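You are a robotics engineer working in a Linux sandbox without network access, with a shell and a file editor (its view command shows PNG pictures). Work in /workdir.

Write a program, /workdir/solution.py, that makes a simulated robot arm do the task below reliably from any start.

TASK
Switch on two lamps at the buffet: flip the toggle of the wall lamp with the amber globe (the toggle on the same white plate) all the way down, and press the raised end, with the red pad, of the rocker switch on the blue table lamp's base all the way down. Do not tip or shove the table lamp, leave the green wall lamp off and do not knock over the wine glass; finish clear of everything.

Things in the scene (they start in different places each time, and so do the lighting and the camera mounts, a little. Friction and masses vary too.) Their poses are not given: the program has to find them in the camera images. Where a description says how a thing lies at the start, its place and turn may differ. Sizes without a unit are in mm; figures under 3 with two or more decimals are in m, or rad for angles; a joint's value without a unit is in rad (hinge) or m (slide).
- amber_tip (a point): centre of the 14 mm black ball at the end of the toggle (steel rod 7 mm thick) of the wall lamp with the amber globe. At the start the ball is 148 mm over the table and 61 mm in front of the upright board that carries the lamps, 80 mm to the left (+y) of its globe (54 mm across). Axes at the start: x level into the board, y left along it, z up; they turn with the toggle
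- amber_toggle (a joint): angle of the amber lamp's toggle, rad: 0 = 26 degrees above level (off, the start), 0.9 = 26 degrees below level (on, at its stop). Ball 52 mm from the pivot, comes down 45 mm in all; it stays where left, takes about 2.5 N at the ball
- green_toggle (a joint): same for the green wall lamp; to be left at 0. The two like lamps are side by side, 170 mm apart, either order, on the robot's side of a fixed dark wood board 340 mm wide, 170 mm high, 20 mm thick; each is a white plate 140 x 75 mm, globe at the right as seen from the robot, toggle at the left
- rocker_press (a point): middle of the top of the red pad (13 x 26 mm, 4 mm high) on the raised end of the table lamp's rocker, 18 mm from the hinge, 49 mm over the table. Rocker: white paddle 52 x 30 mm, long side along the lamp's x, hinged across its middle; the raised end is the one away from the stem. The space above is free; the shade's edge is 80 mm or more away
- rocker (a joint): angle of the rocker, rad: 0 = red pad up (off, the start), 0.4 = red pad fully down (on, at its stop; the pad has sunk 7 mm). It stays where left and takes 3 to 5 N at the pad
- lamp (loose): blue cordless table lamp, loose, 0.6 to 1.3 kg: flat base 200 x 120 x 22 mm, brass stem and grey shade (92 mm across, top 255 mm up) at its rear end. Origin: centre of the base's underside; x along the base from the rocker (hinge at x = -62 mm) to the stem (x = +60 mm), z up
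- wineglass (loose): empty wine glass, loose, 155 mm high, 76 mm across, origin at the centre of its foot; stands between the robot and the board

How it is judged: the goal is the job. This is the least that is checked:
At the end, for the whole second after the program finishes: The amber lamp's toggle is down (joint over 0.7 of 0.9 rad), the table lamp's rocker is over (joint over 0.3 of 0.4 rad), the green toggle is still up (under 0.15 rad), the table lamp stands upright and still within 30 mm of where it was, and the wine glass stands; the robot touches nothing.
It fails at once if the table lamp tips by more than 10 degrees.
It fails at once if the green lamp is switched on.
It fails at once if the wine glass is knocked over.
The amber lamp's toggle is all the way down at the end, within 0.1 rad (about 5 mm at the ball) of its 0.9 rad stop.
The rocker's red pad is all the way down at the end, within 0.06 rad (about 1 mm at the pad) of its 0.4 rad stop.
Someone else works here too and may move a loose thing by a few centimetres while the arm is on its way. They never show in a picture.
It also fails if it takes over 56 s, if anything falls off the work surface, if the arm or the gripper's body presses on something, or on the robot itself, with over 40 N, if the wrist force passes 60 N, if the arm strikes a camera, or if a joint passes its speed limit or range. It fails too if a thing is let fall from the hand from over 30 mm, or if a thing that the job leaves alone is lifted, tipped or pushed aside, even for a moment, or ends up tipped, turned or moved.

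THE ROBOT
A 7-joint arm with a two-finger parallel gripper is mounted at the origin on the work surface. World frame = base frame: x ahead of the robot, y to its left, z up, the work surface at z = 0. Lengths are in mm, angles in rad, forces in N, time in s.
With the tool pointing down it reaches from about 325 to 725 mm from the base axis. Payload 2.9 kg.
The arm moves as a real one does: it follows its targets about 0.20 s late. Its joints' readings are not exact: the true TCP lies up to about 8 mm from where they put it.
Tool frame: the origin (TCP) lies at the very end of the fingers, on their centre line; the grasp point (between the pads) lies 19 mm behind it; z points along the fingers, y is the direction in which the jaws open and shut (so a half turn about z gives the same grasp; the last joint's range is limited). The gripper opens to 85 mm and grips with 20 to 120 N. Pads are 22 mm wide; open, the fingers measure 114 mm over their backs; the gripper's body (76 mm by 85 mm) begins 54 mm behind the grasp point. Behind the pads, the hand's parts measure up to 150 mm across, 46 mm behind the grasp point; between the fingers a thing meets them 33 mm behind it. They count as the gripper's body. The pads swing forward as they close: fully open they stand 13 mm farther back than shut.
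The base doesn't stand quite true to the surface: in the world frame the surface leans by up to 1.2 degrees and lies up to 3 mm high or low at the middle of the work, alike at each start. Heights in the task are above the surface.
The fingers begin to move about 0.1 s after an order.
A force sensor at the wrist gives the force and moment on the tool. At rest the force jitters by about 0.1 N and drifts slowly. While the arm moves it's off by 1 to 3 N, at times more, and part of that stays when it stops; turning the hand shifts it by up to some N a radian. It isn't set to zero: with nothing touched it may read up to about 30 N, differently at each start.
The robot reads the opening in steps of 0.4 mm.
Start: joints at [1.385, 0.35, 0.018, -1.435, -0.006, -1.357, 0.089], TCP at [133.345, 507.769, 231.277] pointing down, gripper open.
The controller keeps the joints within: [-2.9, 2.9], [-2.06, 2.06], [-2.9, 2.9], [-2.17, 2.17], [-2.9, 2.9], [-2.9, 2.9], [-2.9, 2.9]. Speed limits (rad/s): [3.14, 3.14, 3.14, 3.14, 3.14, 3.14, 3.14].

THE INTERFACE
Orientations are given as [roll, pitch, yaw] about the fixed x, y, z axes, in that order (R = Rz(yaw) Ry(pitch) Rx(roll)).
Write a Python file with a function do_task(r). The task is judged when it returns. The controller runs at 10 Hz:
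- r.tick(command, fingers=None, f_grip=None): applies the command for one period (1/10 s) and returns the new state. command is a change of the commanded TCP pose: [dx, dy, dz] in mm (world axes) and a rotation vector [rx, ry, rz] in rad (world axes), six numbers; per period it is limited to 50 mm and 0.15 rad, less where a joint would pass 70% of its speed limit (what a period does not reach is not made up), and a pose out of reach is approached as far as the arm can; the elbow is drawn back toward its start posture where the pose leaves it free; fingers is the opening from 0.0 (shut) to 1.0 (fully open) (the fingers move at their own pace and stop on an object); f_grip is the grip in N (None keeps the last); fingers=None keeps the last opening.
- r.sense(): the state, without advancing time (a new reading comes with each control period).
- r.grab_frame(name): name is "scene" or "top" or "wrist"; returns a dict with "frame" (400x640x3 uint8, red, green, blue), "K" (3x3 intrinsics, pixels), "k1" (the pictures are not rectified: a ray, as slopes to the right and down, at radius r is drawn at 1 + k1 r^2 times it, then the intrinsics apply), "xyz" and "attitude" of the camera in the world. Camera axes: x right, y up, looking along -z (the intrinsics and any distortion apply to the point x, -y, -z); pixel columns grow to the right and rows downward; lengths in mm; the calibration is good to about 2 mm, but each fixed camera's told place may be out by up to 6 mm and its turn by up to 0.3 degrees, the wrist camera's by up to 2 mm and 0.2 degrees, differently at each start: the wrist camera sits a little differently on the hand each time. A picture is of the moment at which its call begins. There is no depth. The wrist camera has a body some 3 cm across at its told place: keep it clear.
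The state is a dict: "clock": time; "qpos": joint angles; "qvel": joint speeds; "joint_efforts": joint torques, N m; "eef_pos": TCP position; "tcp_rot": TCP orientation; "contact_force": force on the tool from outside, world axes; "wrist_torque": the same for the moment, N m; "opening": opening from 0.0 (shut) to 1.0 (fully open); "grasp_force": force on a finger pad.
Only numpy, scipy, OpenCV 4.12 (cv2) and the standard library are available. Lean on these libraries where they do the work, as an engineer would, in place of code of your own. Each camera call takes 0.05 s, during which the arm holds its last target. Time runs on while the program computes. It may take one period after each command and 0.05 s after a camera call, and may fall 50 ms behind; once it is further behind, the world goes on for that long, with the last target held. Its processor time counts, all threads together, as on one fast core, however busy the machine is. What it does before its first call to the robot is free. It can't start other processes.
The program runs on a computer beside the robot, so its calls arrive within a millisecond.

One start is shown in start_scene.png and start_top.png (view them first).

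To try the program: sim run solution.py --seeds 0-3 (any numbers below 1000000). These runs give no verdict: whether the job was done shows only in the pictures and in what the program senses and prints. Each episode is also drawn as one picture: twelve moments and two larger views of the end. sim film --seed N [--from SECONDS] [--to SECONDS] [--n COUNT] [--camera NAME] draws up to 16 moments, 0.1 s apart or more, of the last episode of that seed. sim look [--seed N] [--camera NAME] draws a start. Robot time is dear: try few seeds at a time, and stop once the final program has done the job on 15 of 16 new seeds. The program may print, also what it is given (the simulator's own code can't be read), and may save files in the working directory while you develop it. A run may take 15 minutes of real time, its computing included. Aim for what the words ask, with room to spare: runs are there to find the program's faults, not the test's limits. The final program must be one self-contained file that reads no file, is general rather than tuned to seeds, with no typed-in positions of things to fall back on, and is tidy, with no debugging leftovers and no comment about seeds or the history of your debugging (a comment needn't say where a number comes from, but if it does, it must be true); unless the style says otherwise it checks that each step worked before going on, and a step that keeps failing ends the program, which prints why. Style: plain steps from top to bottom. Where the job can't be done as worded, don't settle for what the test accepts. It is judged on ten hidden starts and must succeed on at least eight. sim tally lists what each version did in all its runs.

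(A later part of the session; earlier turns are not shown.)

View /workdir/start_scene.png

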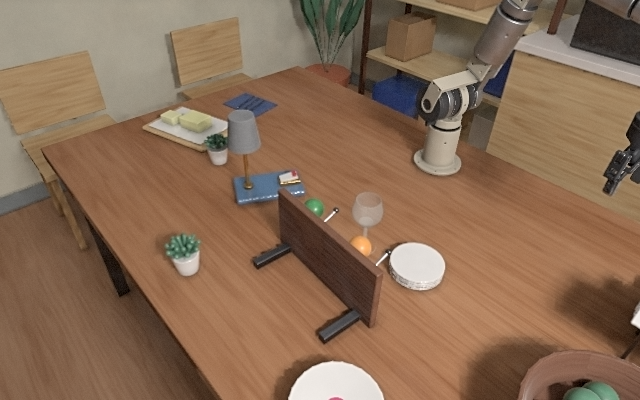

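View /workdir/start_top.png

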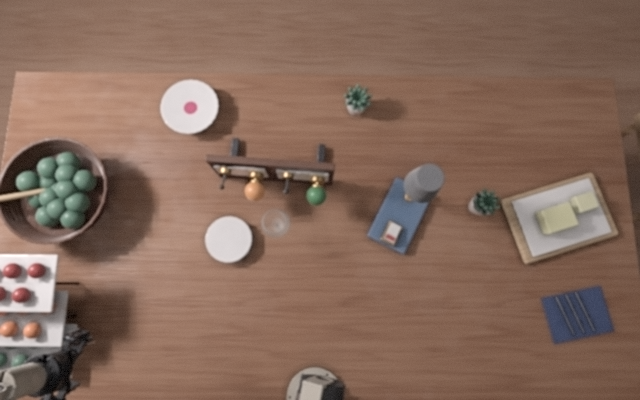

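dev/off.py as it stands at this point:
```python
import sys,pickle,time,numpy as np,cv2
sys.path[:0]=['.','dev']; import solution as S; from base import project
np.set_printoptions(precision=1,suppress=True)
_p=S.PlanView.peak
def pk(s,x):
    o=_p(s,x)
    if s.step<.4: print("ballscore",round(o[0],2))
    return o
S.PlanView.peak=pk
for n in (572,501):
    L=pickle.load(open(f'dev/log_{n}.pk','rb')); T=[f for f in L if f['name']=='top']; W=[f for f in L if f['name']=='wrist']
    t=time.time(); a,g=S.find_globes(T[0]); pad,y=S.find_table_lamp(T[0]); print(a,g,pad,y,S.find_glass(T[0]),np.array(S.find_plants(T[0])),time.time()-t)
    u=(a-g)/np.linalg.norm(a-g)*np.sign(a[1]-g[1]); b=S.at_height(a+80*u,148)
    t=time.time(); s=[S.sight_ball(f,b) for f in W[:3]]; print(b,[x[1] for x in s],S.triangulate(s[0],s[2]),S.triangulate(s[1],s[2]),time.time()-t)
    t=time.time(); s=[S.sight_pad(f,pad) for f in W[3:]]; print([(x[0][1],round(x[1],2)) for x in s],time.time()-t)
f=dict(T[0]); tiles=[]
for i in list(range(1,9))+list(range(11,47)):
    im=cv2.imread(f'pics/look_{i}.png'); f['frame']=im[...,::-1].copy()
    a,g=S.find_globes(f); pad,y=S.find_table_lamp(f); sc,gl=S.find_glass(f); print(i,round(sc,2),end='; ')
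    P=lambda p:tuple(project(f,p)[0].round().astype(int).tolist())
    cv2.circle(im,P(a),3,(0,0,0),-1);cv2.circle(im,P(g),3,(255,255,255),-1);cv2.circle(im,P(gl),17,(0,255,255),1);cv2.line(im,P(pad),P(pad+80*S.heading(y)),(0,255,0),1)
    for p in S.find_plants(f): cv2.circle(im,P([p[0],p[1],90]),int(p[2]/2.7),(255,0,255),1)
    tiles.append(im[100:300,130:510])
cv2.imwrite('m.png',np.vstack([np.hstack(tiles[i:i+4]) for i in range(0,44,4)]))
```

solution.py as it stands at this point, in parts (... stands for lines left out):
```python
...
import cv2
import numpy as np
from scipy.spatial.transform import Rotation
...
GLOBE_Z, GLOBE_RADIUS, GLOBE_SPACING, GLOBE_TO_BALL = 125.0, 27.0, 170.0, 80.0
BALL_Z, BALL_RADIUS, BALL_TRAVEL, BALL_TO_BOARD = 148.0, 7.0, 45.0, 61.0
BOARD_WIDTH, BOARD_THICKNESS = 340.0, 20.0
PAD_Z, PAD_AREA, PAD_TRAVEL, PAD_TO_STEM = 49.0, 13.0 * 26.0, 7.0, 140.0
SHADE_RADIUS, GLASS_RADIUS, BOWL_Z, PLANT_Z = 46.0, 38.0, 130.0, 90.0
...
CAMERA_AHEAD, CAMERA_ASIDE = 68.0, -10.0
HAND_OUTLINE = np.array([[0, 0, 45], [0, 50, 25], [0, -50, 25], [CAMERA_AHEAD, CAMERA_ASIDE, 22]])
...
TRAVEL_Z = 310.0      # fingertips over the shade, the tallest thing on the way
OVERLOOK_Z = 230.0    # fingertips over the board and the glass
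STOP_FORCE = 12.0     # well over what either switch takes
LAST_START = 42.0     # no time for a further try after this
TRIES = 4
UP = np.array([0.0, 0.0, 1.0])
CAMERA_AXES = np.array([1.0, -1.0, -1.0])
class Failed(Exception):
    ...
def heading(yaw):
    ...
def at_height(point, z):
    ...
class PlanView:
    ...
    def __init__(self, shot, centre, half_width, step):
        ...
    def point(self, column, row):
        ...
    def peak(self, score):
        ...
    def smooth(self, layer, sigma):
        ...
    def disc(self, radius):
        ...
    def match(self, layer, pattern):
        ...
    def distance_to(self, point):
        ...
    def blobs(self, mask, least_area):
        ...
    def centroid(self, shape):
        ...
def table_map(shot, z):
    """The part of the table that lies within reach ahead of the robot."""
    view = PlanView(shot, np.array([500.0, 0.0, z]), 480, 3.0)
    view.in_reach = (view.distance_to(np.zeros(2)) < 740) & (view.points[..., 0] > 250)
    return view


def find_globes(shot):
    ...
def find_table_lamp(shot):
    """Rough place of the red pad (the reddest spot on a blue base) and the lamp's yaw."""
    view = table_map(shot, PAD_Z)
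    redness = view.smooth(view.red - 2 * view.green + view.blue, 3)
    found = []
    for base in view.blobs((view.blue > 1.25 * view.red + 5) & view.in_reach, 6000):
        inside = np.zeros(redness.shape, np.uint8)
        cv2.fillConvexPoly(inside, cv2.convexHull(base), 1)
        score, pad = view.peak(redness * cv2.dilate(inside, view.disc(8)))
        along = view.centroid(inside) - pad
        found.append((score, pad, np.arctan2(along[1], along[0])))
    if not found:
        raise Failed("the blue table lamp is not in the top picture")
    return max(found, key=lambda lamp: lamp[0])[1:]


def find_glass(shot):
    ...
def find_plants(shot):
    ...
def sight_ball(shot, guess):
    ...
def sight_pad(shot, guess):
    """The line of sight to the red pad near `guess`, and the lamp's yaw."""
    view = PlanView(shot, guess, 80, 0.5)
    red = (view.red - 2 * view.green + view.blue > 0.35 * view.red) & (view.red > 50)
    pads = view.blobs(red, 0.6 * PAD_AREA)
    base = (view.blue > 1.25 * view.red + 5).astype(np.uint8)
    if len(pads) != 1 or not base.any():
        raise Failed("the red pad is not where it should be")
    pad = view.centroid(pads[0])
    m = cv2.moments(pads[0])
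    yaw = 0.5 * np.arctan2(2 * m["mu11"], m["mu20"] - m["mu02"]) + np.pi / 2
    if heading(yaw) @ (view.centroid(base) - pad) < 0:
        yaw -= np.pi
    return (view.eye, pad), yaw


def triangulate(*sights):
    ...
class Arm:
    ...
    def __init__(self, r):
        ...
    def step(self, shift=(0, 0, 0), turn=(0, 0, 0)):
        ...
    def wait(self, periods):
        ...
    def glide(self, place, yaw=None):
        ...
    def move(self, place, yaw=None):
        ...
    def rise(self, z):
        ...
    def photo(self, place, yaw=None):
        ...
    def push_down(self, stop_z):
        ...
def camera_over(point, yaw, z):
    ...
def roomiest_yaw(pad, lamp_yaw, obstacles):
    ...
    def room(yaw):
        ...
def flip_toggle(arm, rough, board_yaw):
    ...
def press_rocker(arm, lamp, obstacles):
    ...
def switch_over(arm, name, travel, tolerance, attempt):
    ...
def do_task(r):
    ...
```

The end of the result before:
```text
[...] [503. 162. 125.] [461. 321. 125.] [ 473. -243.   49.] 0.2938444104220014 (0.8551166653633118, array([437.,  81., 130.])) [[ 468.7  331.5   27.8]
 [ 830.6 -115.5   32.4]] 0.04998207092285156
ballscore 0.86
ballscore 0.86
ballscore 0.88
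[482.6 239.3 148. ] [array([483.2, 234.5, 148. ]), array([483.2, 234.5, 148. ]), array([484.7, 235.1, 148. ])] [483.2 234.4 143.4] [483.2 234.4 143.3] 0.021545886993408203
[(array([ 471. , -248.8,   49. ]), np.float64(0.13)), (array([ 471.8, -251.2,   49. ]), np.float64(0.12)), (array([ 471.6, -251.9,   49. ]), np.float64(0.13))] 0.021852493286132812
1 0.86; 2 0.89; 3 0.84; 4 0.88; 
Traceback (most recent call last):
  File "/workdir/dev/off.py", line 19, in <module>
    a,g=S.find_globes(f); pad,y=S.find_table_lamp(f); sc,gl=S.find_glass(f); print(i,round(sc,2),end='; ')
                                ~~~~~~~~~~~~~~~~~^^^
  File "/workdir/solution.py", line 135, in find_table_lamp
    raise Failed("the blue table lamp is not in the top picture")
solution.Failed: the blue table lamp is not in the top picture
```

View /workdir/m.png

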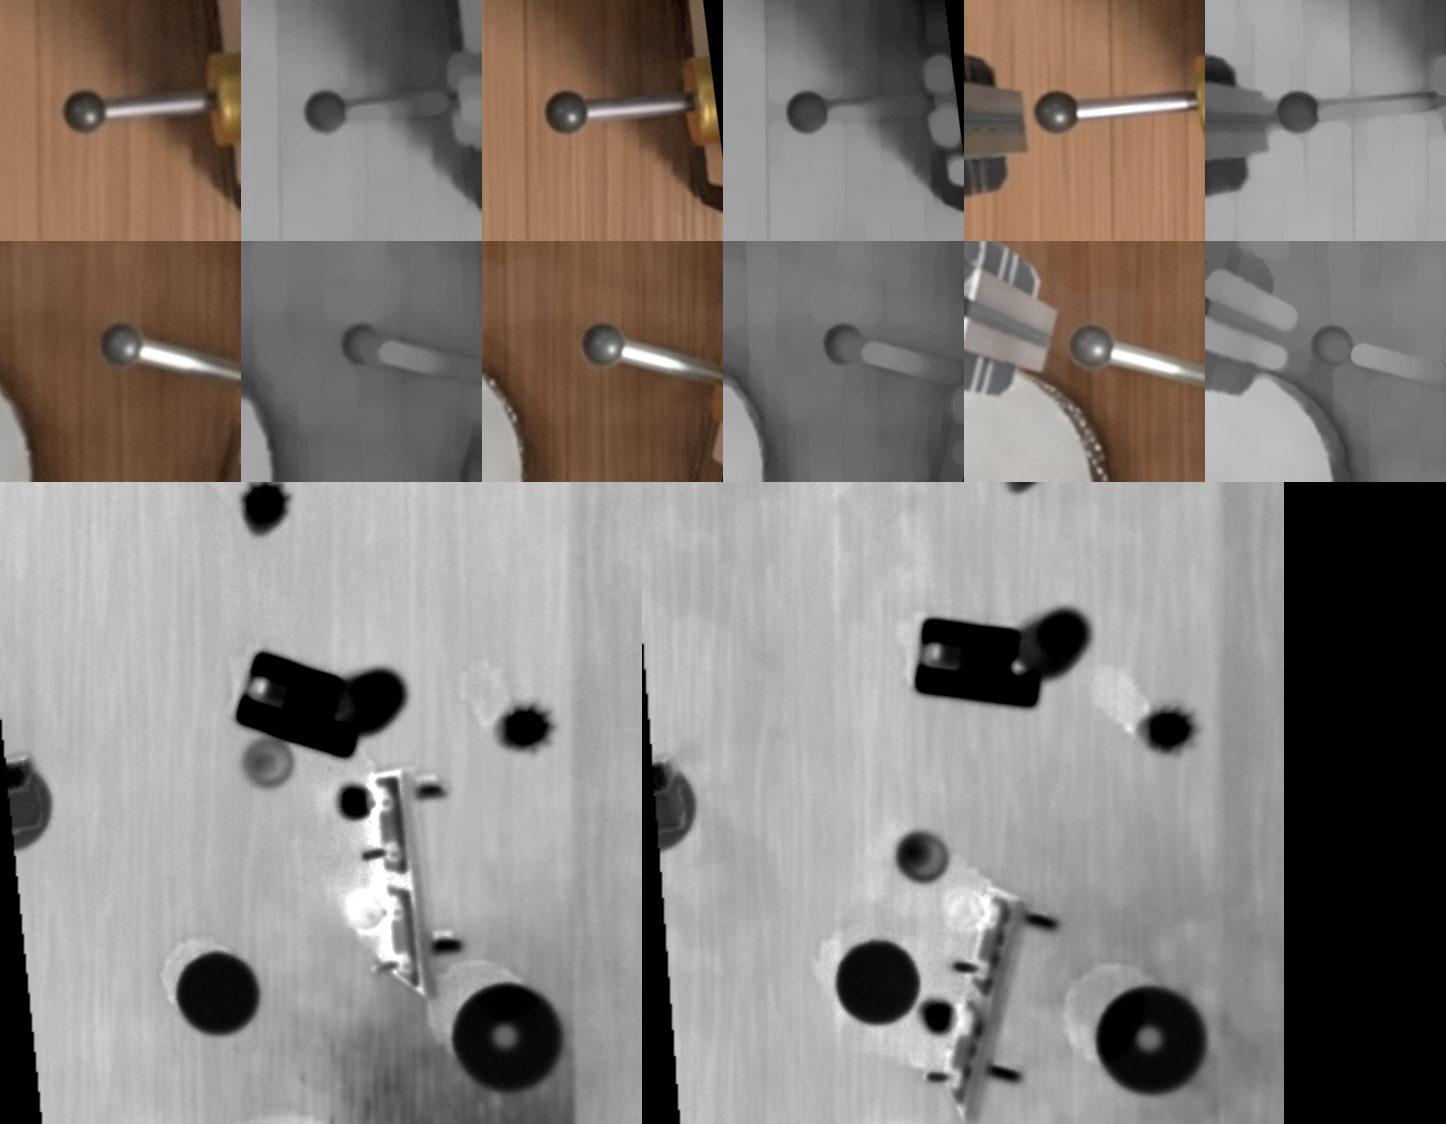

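```bash
cd /workdir; python3 - <<'E'
import cv2,numpy as np
for i in list(range(1,9))+list(range(11,47)):
    im=cv2.imread(f'pics/look_{i}.png').astype(float)[100:300,300:500]; q=im[...,0]/im[...,2]
    print(i,[(q>t).sum().item() for t in (1.0,1.06,1.12,1.18,1.24,1.3)],end=' | ')
E
sed -i 's/view.blue > 1.25 \* view.red + 5/view.blue > 1.12 * view.red/' solution.py; python3 dev/off.py | tail -1
```

View /workdir/m.png

```text
1 [2945, 2126, 1824, 1611, 1424, 1212] | 2 [2784, 2092, 1854, 1657, 1504, 1314] | 3 [3075, 2144, 1805, 1628, 1471, 1303] | 4 [3000, 2071, 1768, 1604, 1398, 1142] | 5 [2654, 1920, 1632, 1403, 1081, 612] | 6 [3294, 2395, 1977, 1767, 1585, 1395] | 7 [2421, 1791, 1650, 1470, 1266, 870] | 8 [3401, 2351, 2030, 1771, 1568, 1415] | 11 [3208, 2069, 1814, 1663, 1501, 1339] | 12 [2878, 2188, 1892, 1651, 1452, 1207] | 13 [2846, 1894, 1577, 1376, 1186, 870] | 14 [2803, 2090, 1867, 1717, 1549, 1364] | 15 [2649, 2049, 1811, 1659, 1496, 1318] | 16 [2913, 1914, 1755, 1574, 1329, 956] | 17 [2950, 2085, 1752, 1554, 1353, 1092] | 18 [2114, 1840, 1672, 1481, 1221, 721] | 19 [2752, 2080, 1810, 1618, 1425, 1226] | 20 [3006, 1897, 1748, 1598, 1430, 1219] | 21 [2679, 1967, 1735, 1593, 1437, 1265] | 22 [2856, 2108, 1773, 1544, 1383, 1212] | 23 [2480, 2063, 1776, 1541, 1259, 864] | 24 [2163, 1943, 1711, 1503, 1319, 1104] | 25 [3238, 2171, 1850, 1657, 1493, 1304] | 26 [2907, 2246, 1945, 1754, 1618, 1473] | 27 [2888, 1986, 1721, 1485, 1275, 526] | 28 [2300, 1838, 1631, 1345, 772, 88] | 29 [2751, 1835, 1662, 1516, 1349, 1146] | 30 [3131, 2095, 1786, 1582, 1400, 1180] | 31 [2994, 2027, 1703, 1408, 886, 405] | 32 [3480, 2358, 2020, 1824, 1601, 1438] | 33 [2834, 2083, 1812, 1626, 1438, 1212] | 34 [2624, 2162, 1847, 1624, 1450, 1274] | 35 [3099, 2155, 1881, 1696, 1544, 1391] | 36 [2944, 2260, 1971, 1773, 1608, 1434] | 37 [1762, 1621, 1431, 1202, 728, 0] | 38 [2105, 1963, 1789, 1618, 1391, 1060] | 39 [2734, 1824, 1658, 1487, 1234, 727] | 40 [3026, 2221, 1897, 1700, 1533, 1343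] | 41 [2378, 1855, 1714, 1586, 1432, 1226] | 42 [2534, 2032, 1761, 1539, 1358, 1142] | 43 [2333, 1818, 1599, 1285, 896, 26] | 44 [2382, 1827, 1681, 1521, 1339, 1106] | 45 [1900, 1735, 1526, 1231, 515, 0] | 46 [2933, 2316, 1951, 1693, 1475, 1189] | 1 0.86; 2 0.89; 3 0.84; 4 0.88; 5 0.88; 6 0.7; 7 0.89; 8 0.89; 11 0.88; 12 0.88; 13 0.87; 14 0.83; 15 0.86; 16 0.89; 17 0.87; 18 0.88; 19 0.85; 20 0.89; 21 0.85; 22 0.91; 23 0.87; 24 0.88; 25 0.82; 26 0.89; 27 0.9; 28 0.89; 29 0.85; 30 0.92; 31 0.85; 32 0.85; 33 0.78; 34 0.89; 35 0.9; 36 0.87; 37 0.88; 38 0.87; 39 0.9; 40 0.89; 41 0.86; 42 0.88; 43 0.91; 44 0.85; 45 0.87; 46 0.9;
```

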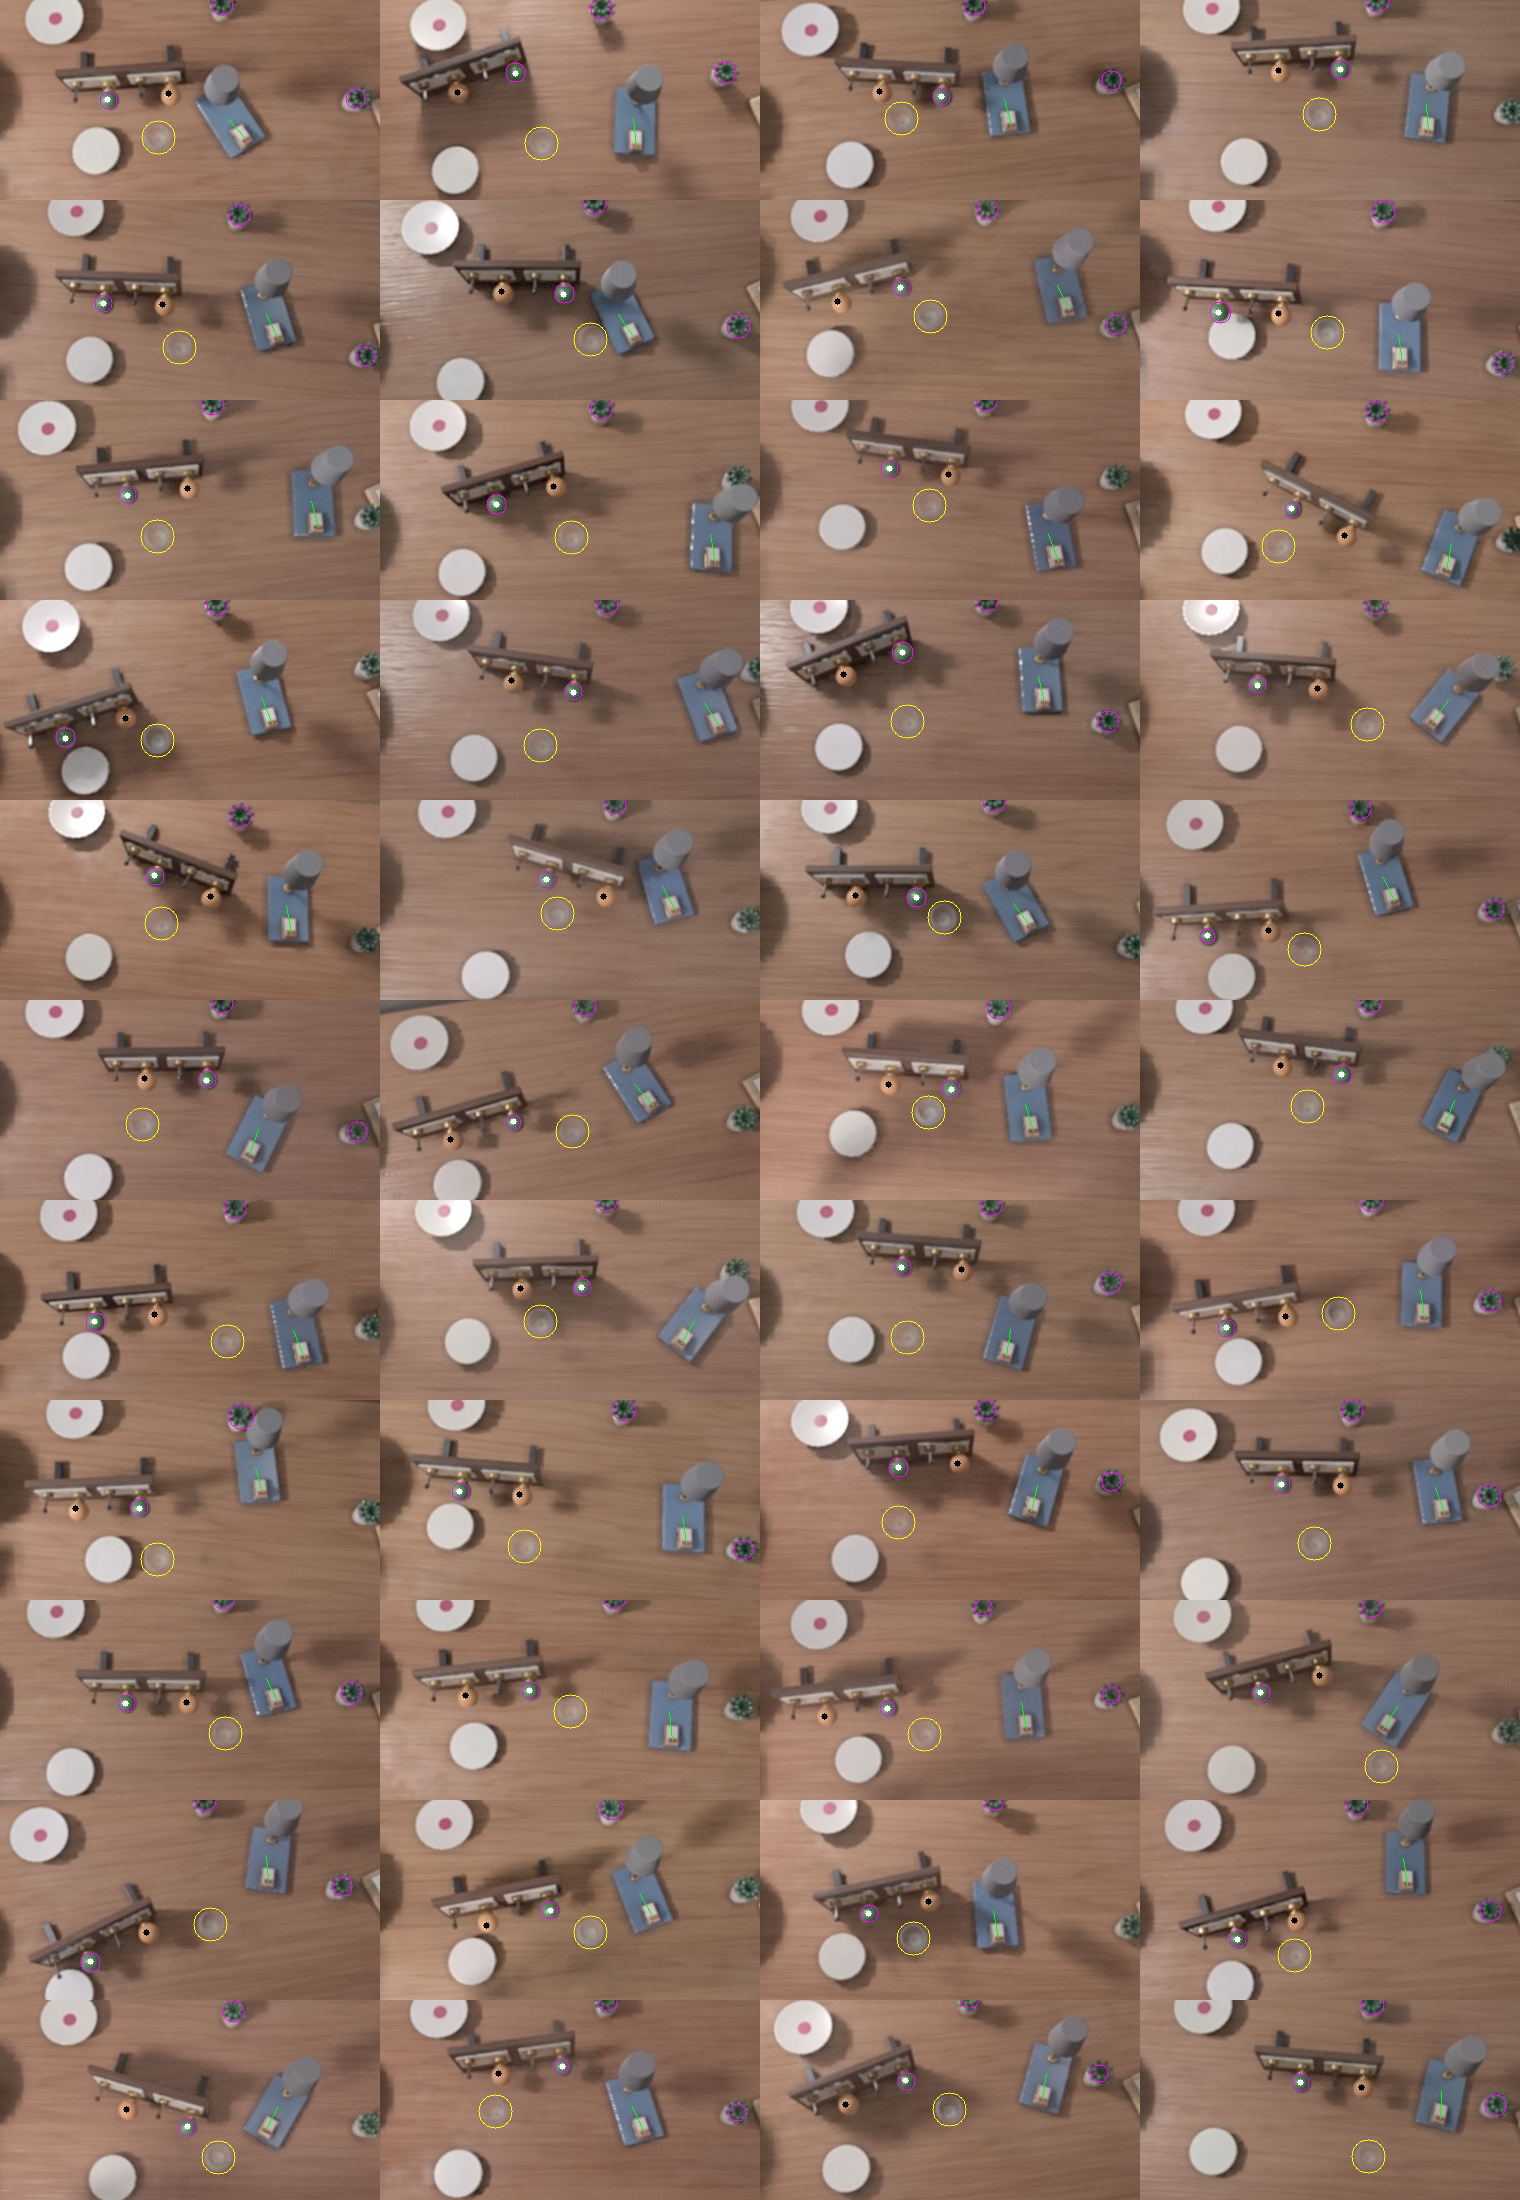

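```bash
cd /workdir; sed -i 's/view.blue > 1.12 \* view.red/view.blue > 1.1 * view.red/; s/z\]), 480, 3.0/z]), 570, 3.0/' solution.py
cat > dev/tail.py <<'E'

import pickle
_do=do_task
_tri=triangulate
def triangulate(*s):
    p=_tri(*s); print('  tri',np.round(p,1)); return p
_ry=roomiest_yaw
def roomiest_yaw(pad,ly,ob):
    y=_ry(pad,ly,ob); print('  yaw',np.round(pad),round(ly,2),round(y,2)); return y
class W:
    def __init__(s,r): s.r=r; s.T=[]; s.F=[]
    def sense(s): return s.r.sense()
    def tick(s,c,**k):
        o=s.r.tick(c,**k); s.T.append((c,o)); return o
    def grab_frame(s,n):
        f=s.r.grab_frame(n); s.F.append(dict(f,name=n,state=s.r.sense())); return f
def do_task(r):
    w=W(r)
    try: _do(w)
    finally:
        w.grab_frame('top'); k=int(abs(w.F[0]['xyz'][0])*100); print('log',k); pickle.dump((w.T,w.F),open(f'dev/r_{k}.pk','wb'))
E
cat solution.py dev/tail.py > dev/t.py; sim run dev/t.py --seeds 5,35
```

```text
seed 5: ran (28.93 s, 0.08 s of it while the program computed)
  peaks (forces smoothed over 0.04 s; joint_speed as a share of its limit): {'wrist_N': 22.47, 'joint_speed': 0.23}
  printed:
      tri [580.8 241.1 142.8]
      tri [580.7 240.4  95.2]
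    amber toggle: at its stop, 47.5 mm down
      yaw [ 422. -186.   49.] 0.45 -2.07
      yaw [ 420. -194.   49.] 0.31 -2.23
      tri [ 419.9 -193.7   40.4]
      tri [ 415.9 -194.6   35.6]
    rocker: at its stop, 4.8 mm down
    Both lamps are on.
    log 26040
seed 35: ran (30.64 s, 0.09 s of it while the program computed)
  peaks (forces smoothed over 0.04 s; joint_speed as a share of its limit): {'wrist_N': 20.44, 'joint_speed': 0.33}; upsets: ['wineglass was moved 22 mm at 20.1 s']
  printed:
      tri [587.6  88.9 142.7]
      tri [587.6  88.4  96.4]
    amber toggle: at its stop, 46.3 mm down
      yaw [ 485. -153.   49.] -0.58 -2.61
      yaw [ 482. -158.   49.] -0.59 -2.62
      tri [ 481.9 -157.8   41.2]
      tri [ 478.2 -155.6   34.1]
    rocker: at its stop, 7.2 mm down
    Both lamps are on.
    log 27747
seed 5 drawn, picture: /workdir/pics/film_7_5.png
seed 35 drawn, picture: /workdir/pics/film_7_35.png
2 run
```

```bash
cd /workdir; cat > dev/lg.py <<'E'
import pickle,sys,numpy as np,cv2
np.set_printoptions(precision=1,suppress=True)
rows=[]
for k in sys.argv[1:]:
    T,F=pickle.load(open(f'dev/r_{k}.pk','rb'))
    f=np.array([o['contact_force'] for c,o in T]); z=T[0][1]['eef_pos'][2]+np.cumsum([c[2] for c,o in T])
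    hit=np.where(np.abs(f[:,2]-np.median(f[:,2]))>9)[0]
    idx=sorted({j for i in hit for j in range(i-22,i+3)})
    for i in idx: print(round(T[i][1]['clock'],1),round(z[i],1),T[i][1]['eef_pos'],f[i]-np.median(f,0),round(T[i][1]['opening'],3))
    W=[x['frame'][...,::-1] for x in F if x['name']=='wrist']
    W+= [F[-1]['frame'][...,::-1]]
    W=[cv2.resize(w,None,fx=.6,fy=.6,interpolation=cv2.INTER_AREA) for w in W]
    while len(W)%5: W.append(W[0]*0)
    rows+=[np.hstack(W[i:i+5]) for i in range(0,len(W),5)]
cv2.imwrite('m.png',np.vstack(rows))
E
python3 dev/lg.py 26040 27747
```

View /workdir/m.png

View /workdir/pics/film_7_35.png

```text
8.2 114.0 [579.  242.2 118.3] [-0.5  0.9  1.8] -0.0
8.3 112.7 [579.  242.2 116.1] [-0.5  0.9  2.2] -0.0
8.4 111.8 [579.1 242.1 114.4] [-0.2  0.7  2.1] -0.0
8.5 111.1 [579.2 242.1 113.2] [-0.3  1.   1.9] -0.0
8.6 110.5 [579.3 242.1 112.3] [0.  1.2 1.9] -0.0
8.7 109.9 [579.4 242.  111.5] [0.5 1.  2. ] -0.0
8.8 109.3 [579.4 242.  110.9] [0.4 1.2 2.4] -0.0
8.9 108.7 [579.6 242.  110.3] [0.3 1.  2.6] -0.0
9.0 108.1 [579.7 241.9 109.7] [0.2 1.  2.4] -0.0
9.1 107.5 [579.9 241.8 109.1] [0.3 1.4 2.8] -0.0
9.2 106.9 [580.  241.8 108.5] [0.4 1.3 2.9] -0.0
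9.3 106.3 [580.  241.7 108. ] [1.3 1.6 3.3] -0.0
9.4 105.7 [579.9 241.6 107.4] [1.1 1.5 2.9] -0.0
9.5 105.1 [579.7 241.4 106.7] [1.1 1.  2.9] -0.0
9.6 104.5 [579.4 241.3 105.9] [0.6 0.8 3.3] 0.0
9.7 103.9 [579.5 241.2 105.3] [1.4 1.1 3.2] 0.0
9.8 103.3 [579.6 241.2 104.8] [1.  1.1 3.4] 0.0
9.9 102.7 [579.5 241.  104.1] [1.  1.1 3. ] 0.0
10.0 102.1 [579.5 241.  103.5] [0.9 0.9 3.2] 0.0
10.1 101.5 [579.6 241.  103.1] [0.8 1.1 4.6] 0.0
10.2 100.9 [579.7 241.  103. ] [0.3 0.6 6.5] 0.0
10.3 100.3 [579.7 241.  102.8] [-0.   0.7  8.2] 0.0
10.4 99.7 [579.7 241.  102.7] [-0.1  0.9  9.7] 0.0
10.5 99.1 [579.7 241.  102.6] [-0.1  1.  11.3] 0.0
10.6 98.5 [579.8 241.  102.5] [-0.3  0.9 12.9] 0.0
10.7 98.5 [579.8 241.  102.4] [-0.8  0.6 14.8] 0.0
10.8 98.5 [579.8 241.  102.3] [-1.2  0.4 15.6] 0.0
10.9 101.9 [579.9 241.  102.3] [-1.5  0.3 16.1] 0.0
11.0 111.9 [579.8 241.  102.3] [-1.3  0.6 16.5] 0.0
11.1 127.1 [579.2 240.9 102.8] [2.6 2.1 5.6] 0.0
11.2 145.9 [574.7 238.4 107.6] [ 0.5  0.1 -2.3] 0.0
21.0 64.2 [ 421.5 -193.7   84.1] [ 0.8 -1.3  0.7] 0.0
21.1 55.7 [ 420.8 -194.2   73.7] [ 0.  -1.   0.7] 0.0
21.2 52.5 [ 420.2 -194.6   64.1] [ 0.4 -1.2  0.8] 0.0
21.3 52.5 [ 419.9 -194.8   57.8] [ 0.2 -0.7 -0.1] 0.0
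21.4 52.5 [ 419.9 -194.8   54.8] [ 0.4 -0.7  0.3] 0.0
21.5 52.5 [ 420.  -194.7   53.7] [-0.2 -0.8 -0.1] 0.0
21.6 52.5 [ 420.1 -194.5   53.2] [-0.3 -0.7  0. ] 0.0
21.7 52.5 [ 420.1 -194.2   52.9] [-0.2 -0.9  0.2] 0.0
21.8 52.5 [ 420.1 -194.    52.7] [-0.1 -0.8  0.1] 0.0
21.9 52.5 [ 420.1 -193.8   52.5] [-0.1 -0.7 -0. ] 0.0
22.0 48.8 [ 420.1 -193.7   52.3] [-0.1 -1.  -0.2] 0.0
22.1 46.0 [ 420.3 -194.1   51.2] [ 0.1 -0.7 -0.4] 0.0
22.2 43.9 [ 420.2 -194.2   48.8] [ 0.2 -0.7  0.2] 0.0
22.3 42.3 [ 420.1 -194.2   46.3] [-0.1 -0.3  0.1] 0.0
22.4 41.1 [ 419.5 -194.4   44.8] [-0.6 -0.9  3.7] -0.0
22.5 40.2 [ 418.5 -194.8   43.1] [-3.3 -1.8  4.9] -0.0
22.6 39.5 [ 418.9 -194.7   41.7] [-2.7 -1.9  4.3] -0.0
22.7 38.9 [ 418.9 -194.8   40.9] [-4.2 -1.4  7.1] -0.0
22.8 38.3 [ 418.5 -194.9   40.3] [-4.9 -1.2  8.1] -0.0
22.9 37.7 [ 418.1 -195.1   39.6] [-5.6 -1.   7.9] -0.0
23.0 37.1 [ 418.  -195.3   39. ] [-5.5 -1.2  7.5] -0.0
23.1 36.5 [ 418.2 -195.4   38.4] [-4.4 -1.4  7. ] -0.0
23.2 35.9 [ 418.1 -195.4   38. ] [-5.7 -0.5 10.6] -0.0
23.3 35.3 [ 418.1 -195.5   37.9] [-6.6  0.2 14.8] -0.0
23.4 35.3 [ 418.1 -195.5   37.7] [-7.2  1.1 18.1] -0.0
23.5 35.3 [ 418.1 -195.5   37.7] [-7.6  1.6 19.7] -0.0
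23.6 38.5 [ 418.1 -195.6   37.6] [-8.   1.7 20.6] -0.0
23.7 47.4 [ 418.1 -195.6   37.6] [-8.2  2.1 20.8] -0.0
23.8 60.2 [ 418.3 -194.3   38.7] [-1.9 -2.6 -1.5] -0.0
23.9 74.4 [ 416.7 -191.9   46.2] [-0.8  0.6 -1.3] 0.0
8.6 115.6 [586.2  87.7 121.1] [-1.5 -1.1  1.8] 0.0
8.7 114.0 [586.2  87.7 118.2] [-1.1 -1.1  2.4] 0.0
8.8 112.7 [586.3  87.7 116.1] [-0.9 -1.3  1.8] 0.0
8.9 111.7 [586.4  87.7 114.4] [-1.1 -1.2  1.8] 0.0
9.0 111.0 [586.5  87.8 113.2] [-0.5 -1.   2.4] 0.0
9.1 110.4 [586.6  87.8 112.3] [-0.2 -0.8  2.5] 0.0
9.2 109.8 [586.7  87.8 111.5] [ 0.  -0.9  2.4] 0.0
9.3 109.2 [586.9  87.8 110.8] [ 0.2 -1.1  2.3] 0.0
9.4 108.6 [587.   87.9 110.2] [-0.1 -1.   2.4] 0.0
9.5 108.0 [587.   87.9 109.6] [ 0.3 -0.8  2.6] 0.0
9.6 107.4 [587.1  87.9 109.1] [ 0.8 -0.8  2.5] 0.0
9.7 106.8 [586.9  88.  108.5] [ 1.1 -0.6  2.6] 0.0
9.8 106.2 [586.6  88.  107.8] [ 0.9 -0.4  2.7] 0.0
9.9 105.6 [586.5  88.1 107.2] [ 1.  -0.2  2.7] 0.0
10.0 105.0 [586.4  88.1 106.5] [ 1.4 -0.1  2.7] 0.0
10.1 104.4 [586.4  88.1 105.9] [ 1.2 -0.   2.9] 0.0
10.2 103.8 [586.3  88.1 105.3] [1.2 0.  3. ] 0.0
10.3 103.2 [586.3  88.  104.7] [1.2 0.1 3. ] 0.0
10.4 102.6 [586.3  88.  104.1] [1.1 0.2 2.9] 0.0
10.5 102.0 [586.3  87.9 103.7] [0.9 0.5 4.5] -0.0
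10.6 101.4 [586.4  87.9 103.5] [-0.   0.4  6.8] -0.0
10.7 100.8 [586.5  88.  103.3] [-0.8  0.3  8.7] -0.0
10.8 100.2 [586.5  88.  103.2] [-0.8  0.3 10.6] -0.0
10.9 99.6 [586.5  88.  103.1] [-0.9  0.4 12.3] -0.0
11.0 99.6 [586.5  88.  103. ] [-0.9  0.5 13.8] -0.0
11.1 99.6 [586.5  88.  103. ] [-0.9  0.3 14.8] -0.0
11.2 103.1 [586.5  88.  102.9] [-1.1  0.2 15.1] -0.0
11.3 112.9 [586.5  88.  102.9] [-0.7  0.3 15.2] -0.0
11.4 128.0 [585.8  88.  103.6] [3.3 0.2 3.6] 0.0
11.5 146.6 [580.4  86.3 109.2] [-1.4 -1.  -2.8] 0.0
22.7 56.5 [ 483.1 -157.3   74. ] [ 0.1  0.6 -0.7] 0.0
22.8 53.4 [ 482.5 -157.1   64.7] [ 0.7  0.4 -0. ] 0.0
22.9 53.4 [ 482.2 -157.1   58.4] [-0.3  0.7  0. ] 0.0
23.0 53.4 [ 482.1 -157.2   55.5] [ 0.3  0.1 -0.2] 0.0
23.1 53.4 [ 482.2 -157.2   54.5] [0.6 0.1 0. ] 0.0
23.2 53.4 [ 482.2 -157.2   54.1] [ 0.3 -0.1 -0.2] 0.0
23.3 53.4 [ 482.2 -157.2   53.9] [ 0.7  0.1 -0.3] 0.0
23.4 53.4 [ 482.2 -157.2   53.7] [ 0.4  0.2 -0.1] 0.0
23.5 53.4 [ 482.1 -157.2   53.6] [ 0.6  0.1 -0.1] 0.0
23.6 49.7 [ 482.1 -157.2   53.4] [ 0.5  0.2 -0.1] 0.0
23.7 46.9 [ 482.3 -157.2   52.1] [ 0.4  0.2 -0.3] 0.0
23.8 44.7 [ 482.2 -157.2   49.6] [ 0.2  0.2 -0.4] 0.0
23.9 43.2 [ 482.1 -157.2   47.1] [ 0.7  0.2 -0.2] 0.0
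24.0 42.0 [ 482.  -157.1   45.4] [0.1 0.6 3.3] 0.0
24.1 41.1 [ 481.3 -156.6   43.9] [-1.8  1.2  4.9] 0.0
24.2 40.4 [ 481.5 -156.6   42.6] [-1.   1.4  3.8] 0.0
24.3 39.8 [ 481.8 -156.8   41.6] [-1.1  1.7  4.6] 0.0
24.4 39.2 [ 481.7 -156.7   41.1] [-2.9  1.9  7.4] -0.0
24.5 38.6 [ 481.4 -156.5   40.5] [-3.6  2.2  8.8] -0.0
24.6 38.0 [ 481.1 -156.2   39.9] [-3.7  2.2  8.3] -0.0
24.7 37.4 [ 481.3 -156.2   39.2] [-2.9  2.   7.4] -0.0
24.8 36.8 [ 481.4 -156.1   38.5] [-2.5  1.9  6.5] -0.0
24.9 36.2 [ 481.6 -156.1   38.3] [-3.8  2.1 10.3] -0.0
25.0 35.6 [ 481.6 -156.1   38.1] [-4.8  2.5 13.9] -0.0
25.1 35.6 [ 481.6 -156.1   38. ] [-5.6  2.7 16.6] -0.0
25.2 35.6 [ 481.6 -156.1   38. ] [-6.   2.8 18.1] -0.0
25.3 38.8 [ 481.6 -156.1   38. ] [-6.4  3.1 18.8] -0.0
25.4 47.6 [ 481.6 -156.1   37.9] [-6.6  3.3 19.2] -0.0
25.5 60.3 [ 481.4 -156.    38.7] [ 0.5  0.1 -0.1] -0.0
25.6 74.5 [ 478.2 -155.8   45.6] [-0.1 -0.2 -1.8] 0.0
```

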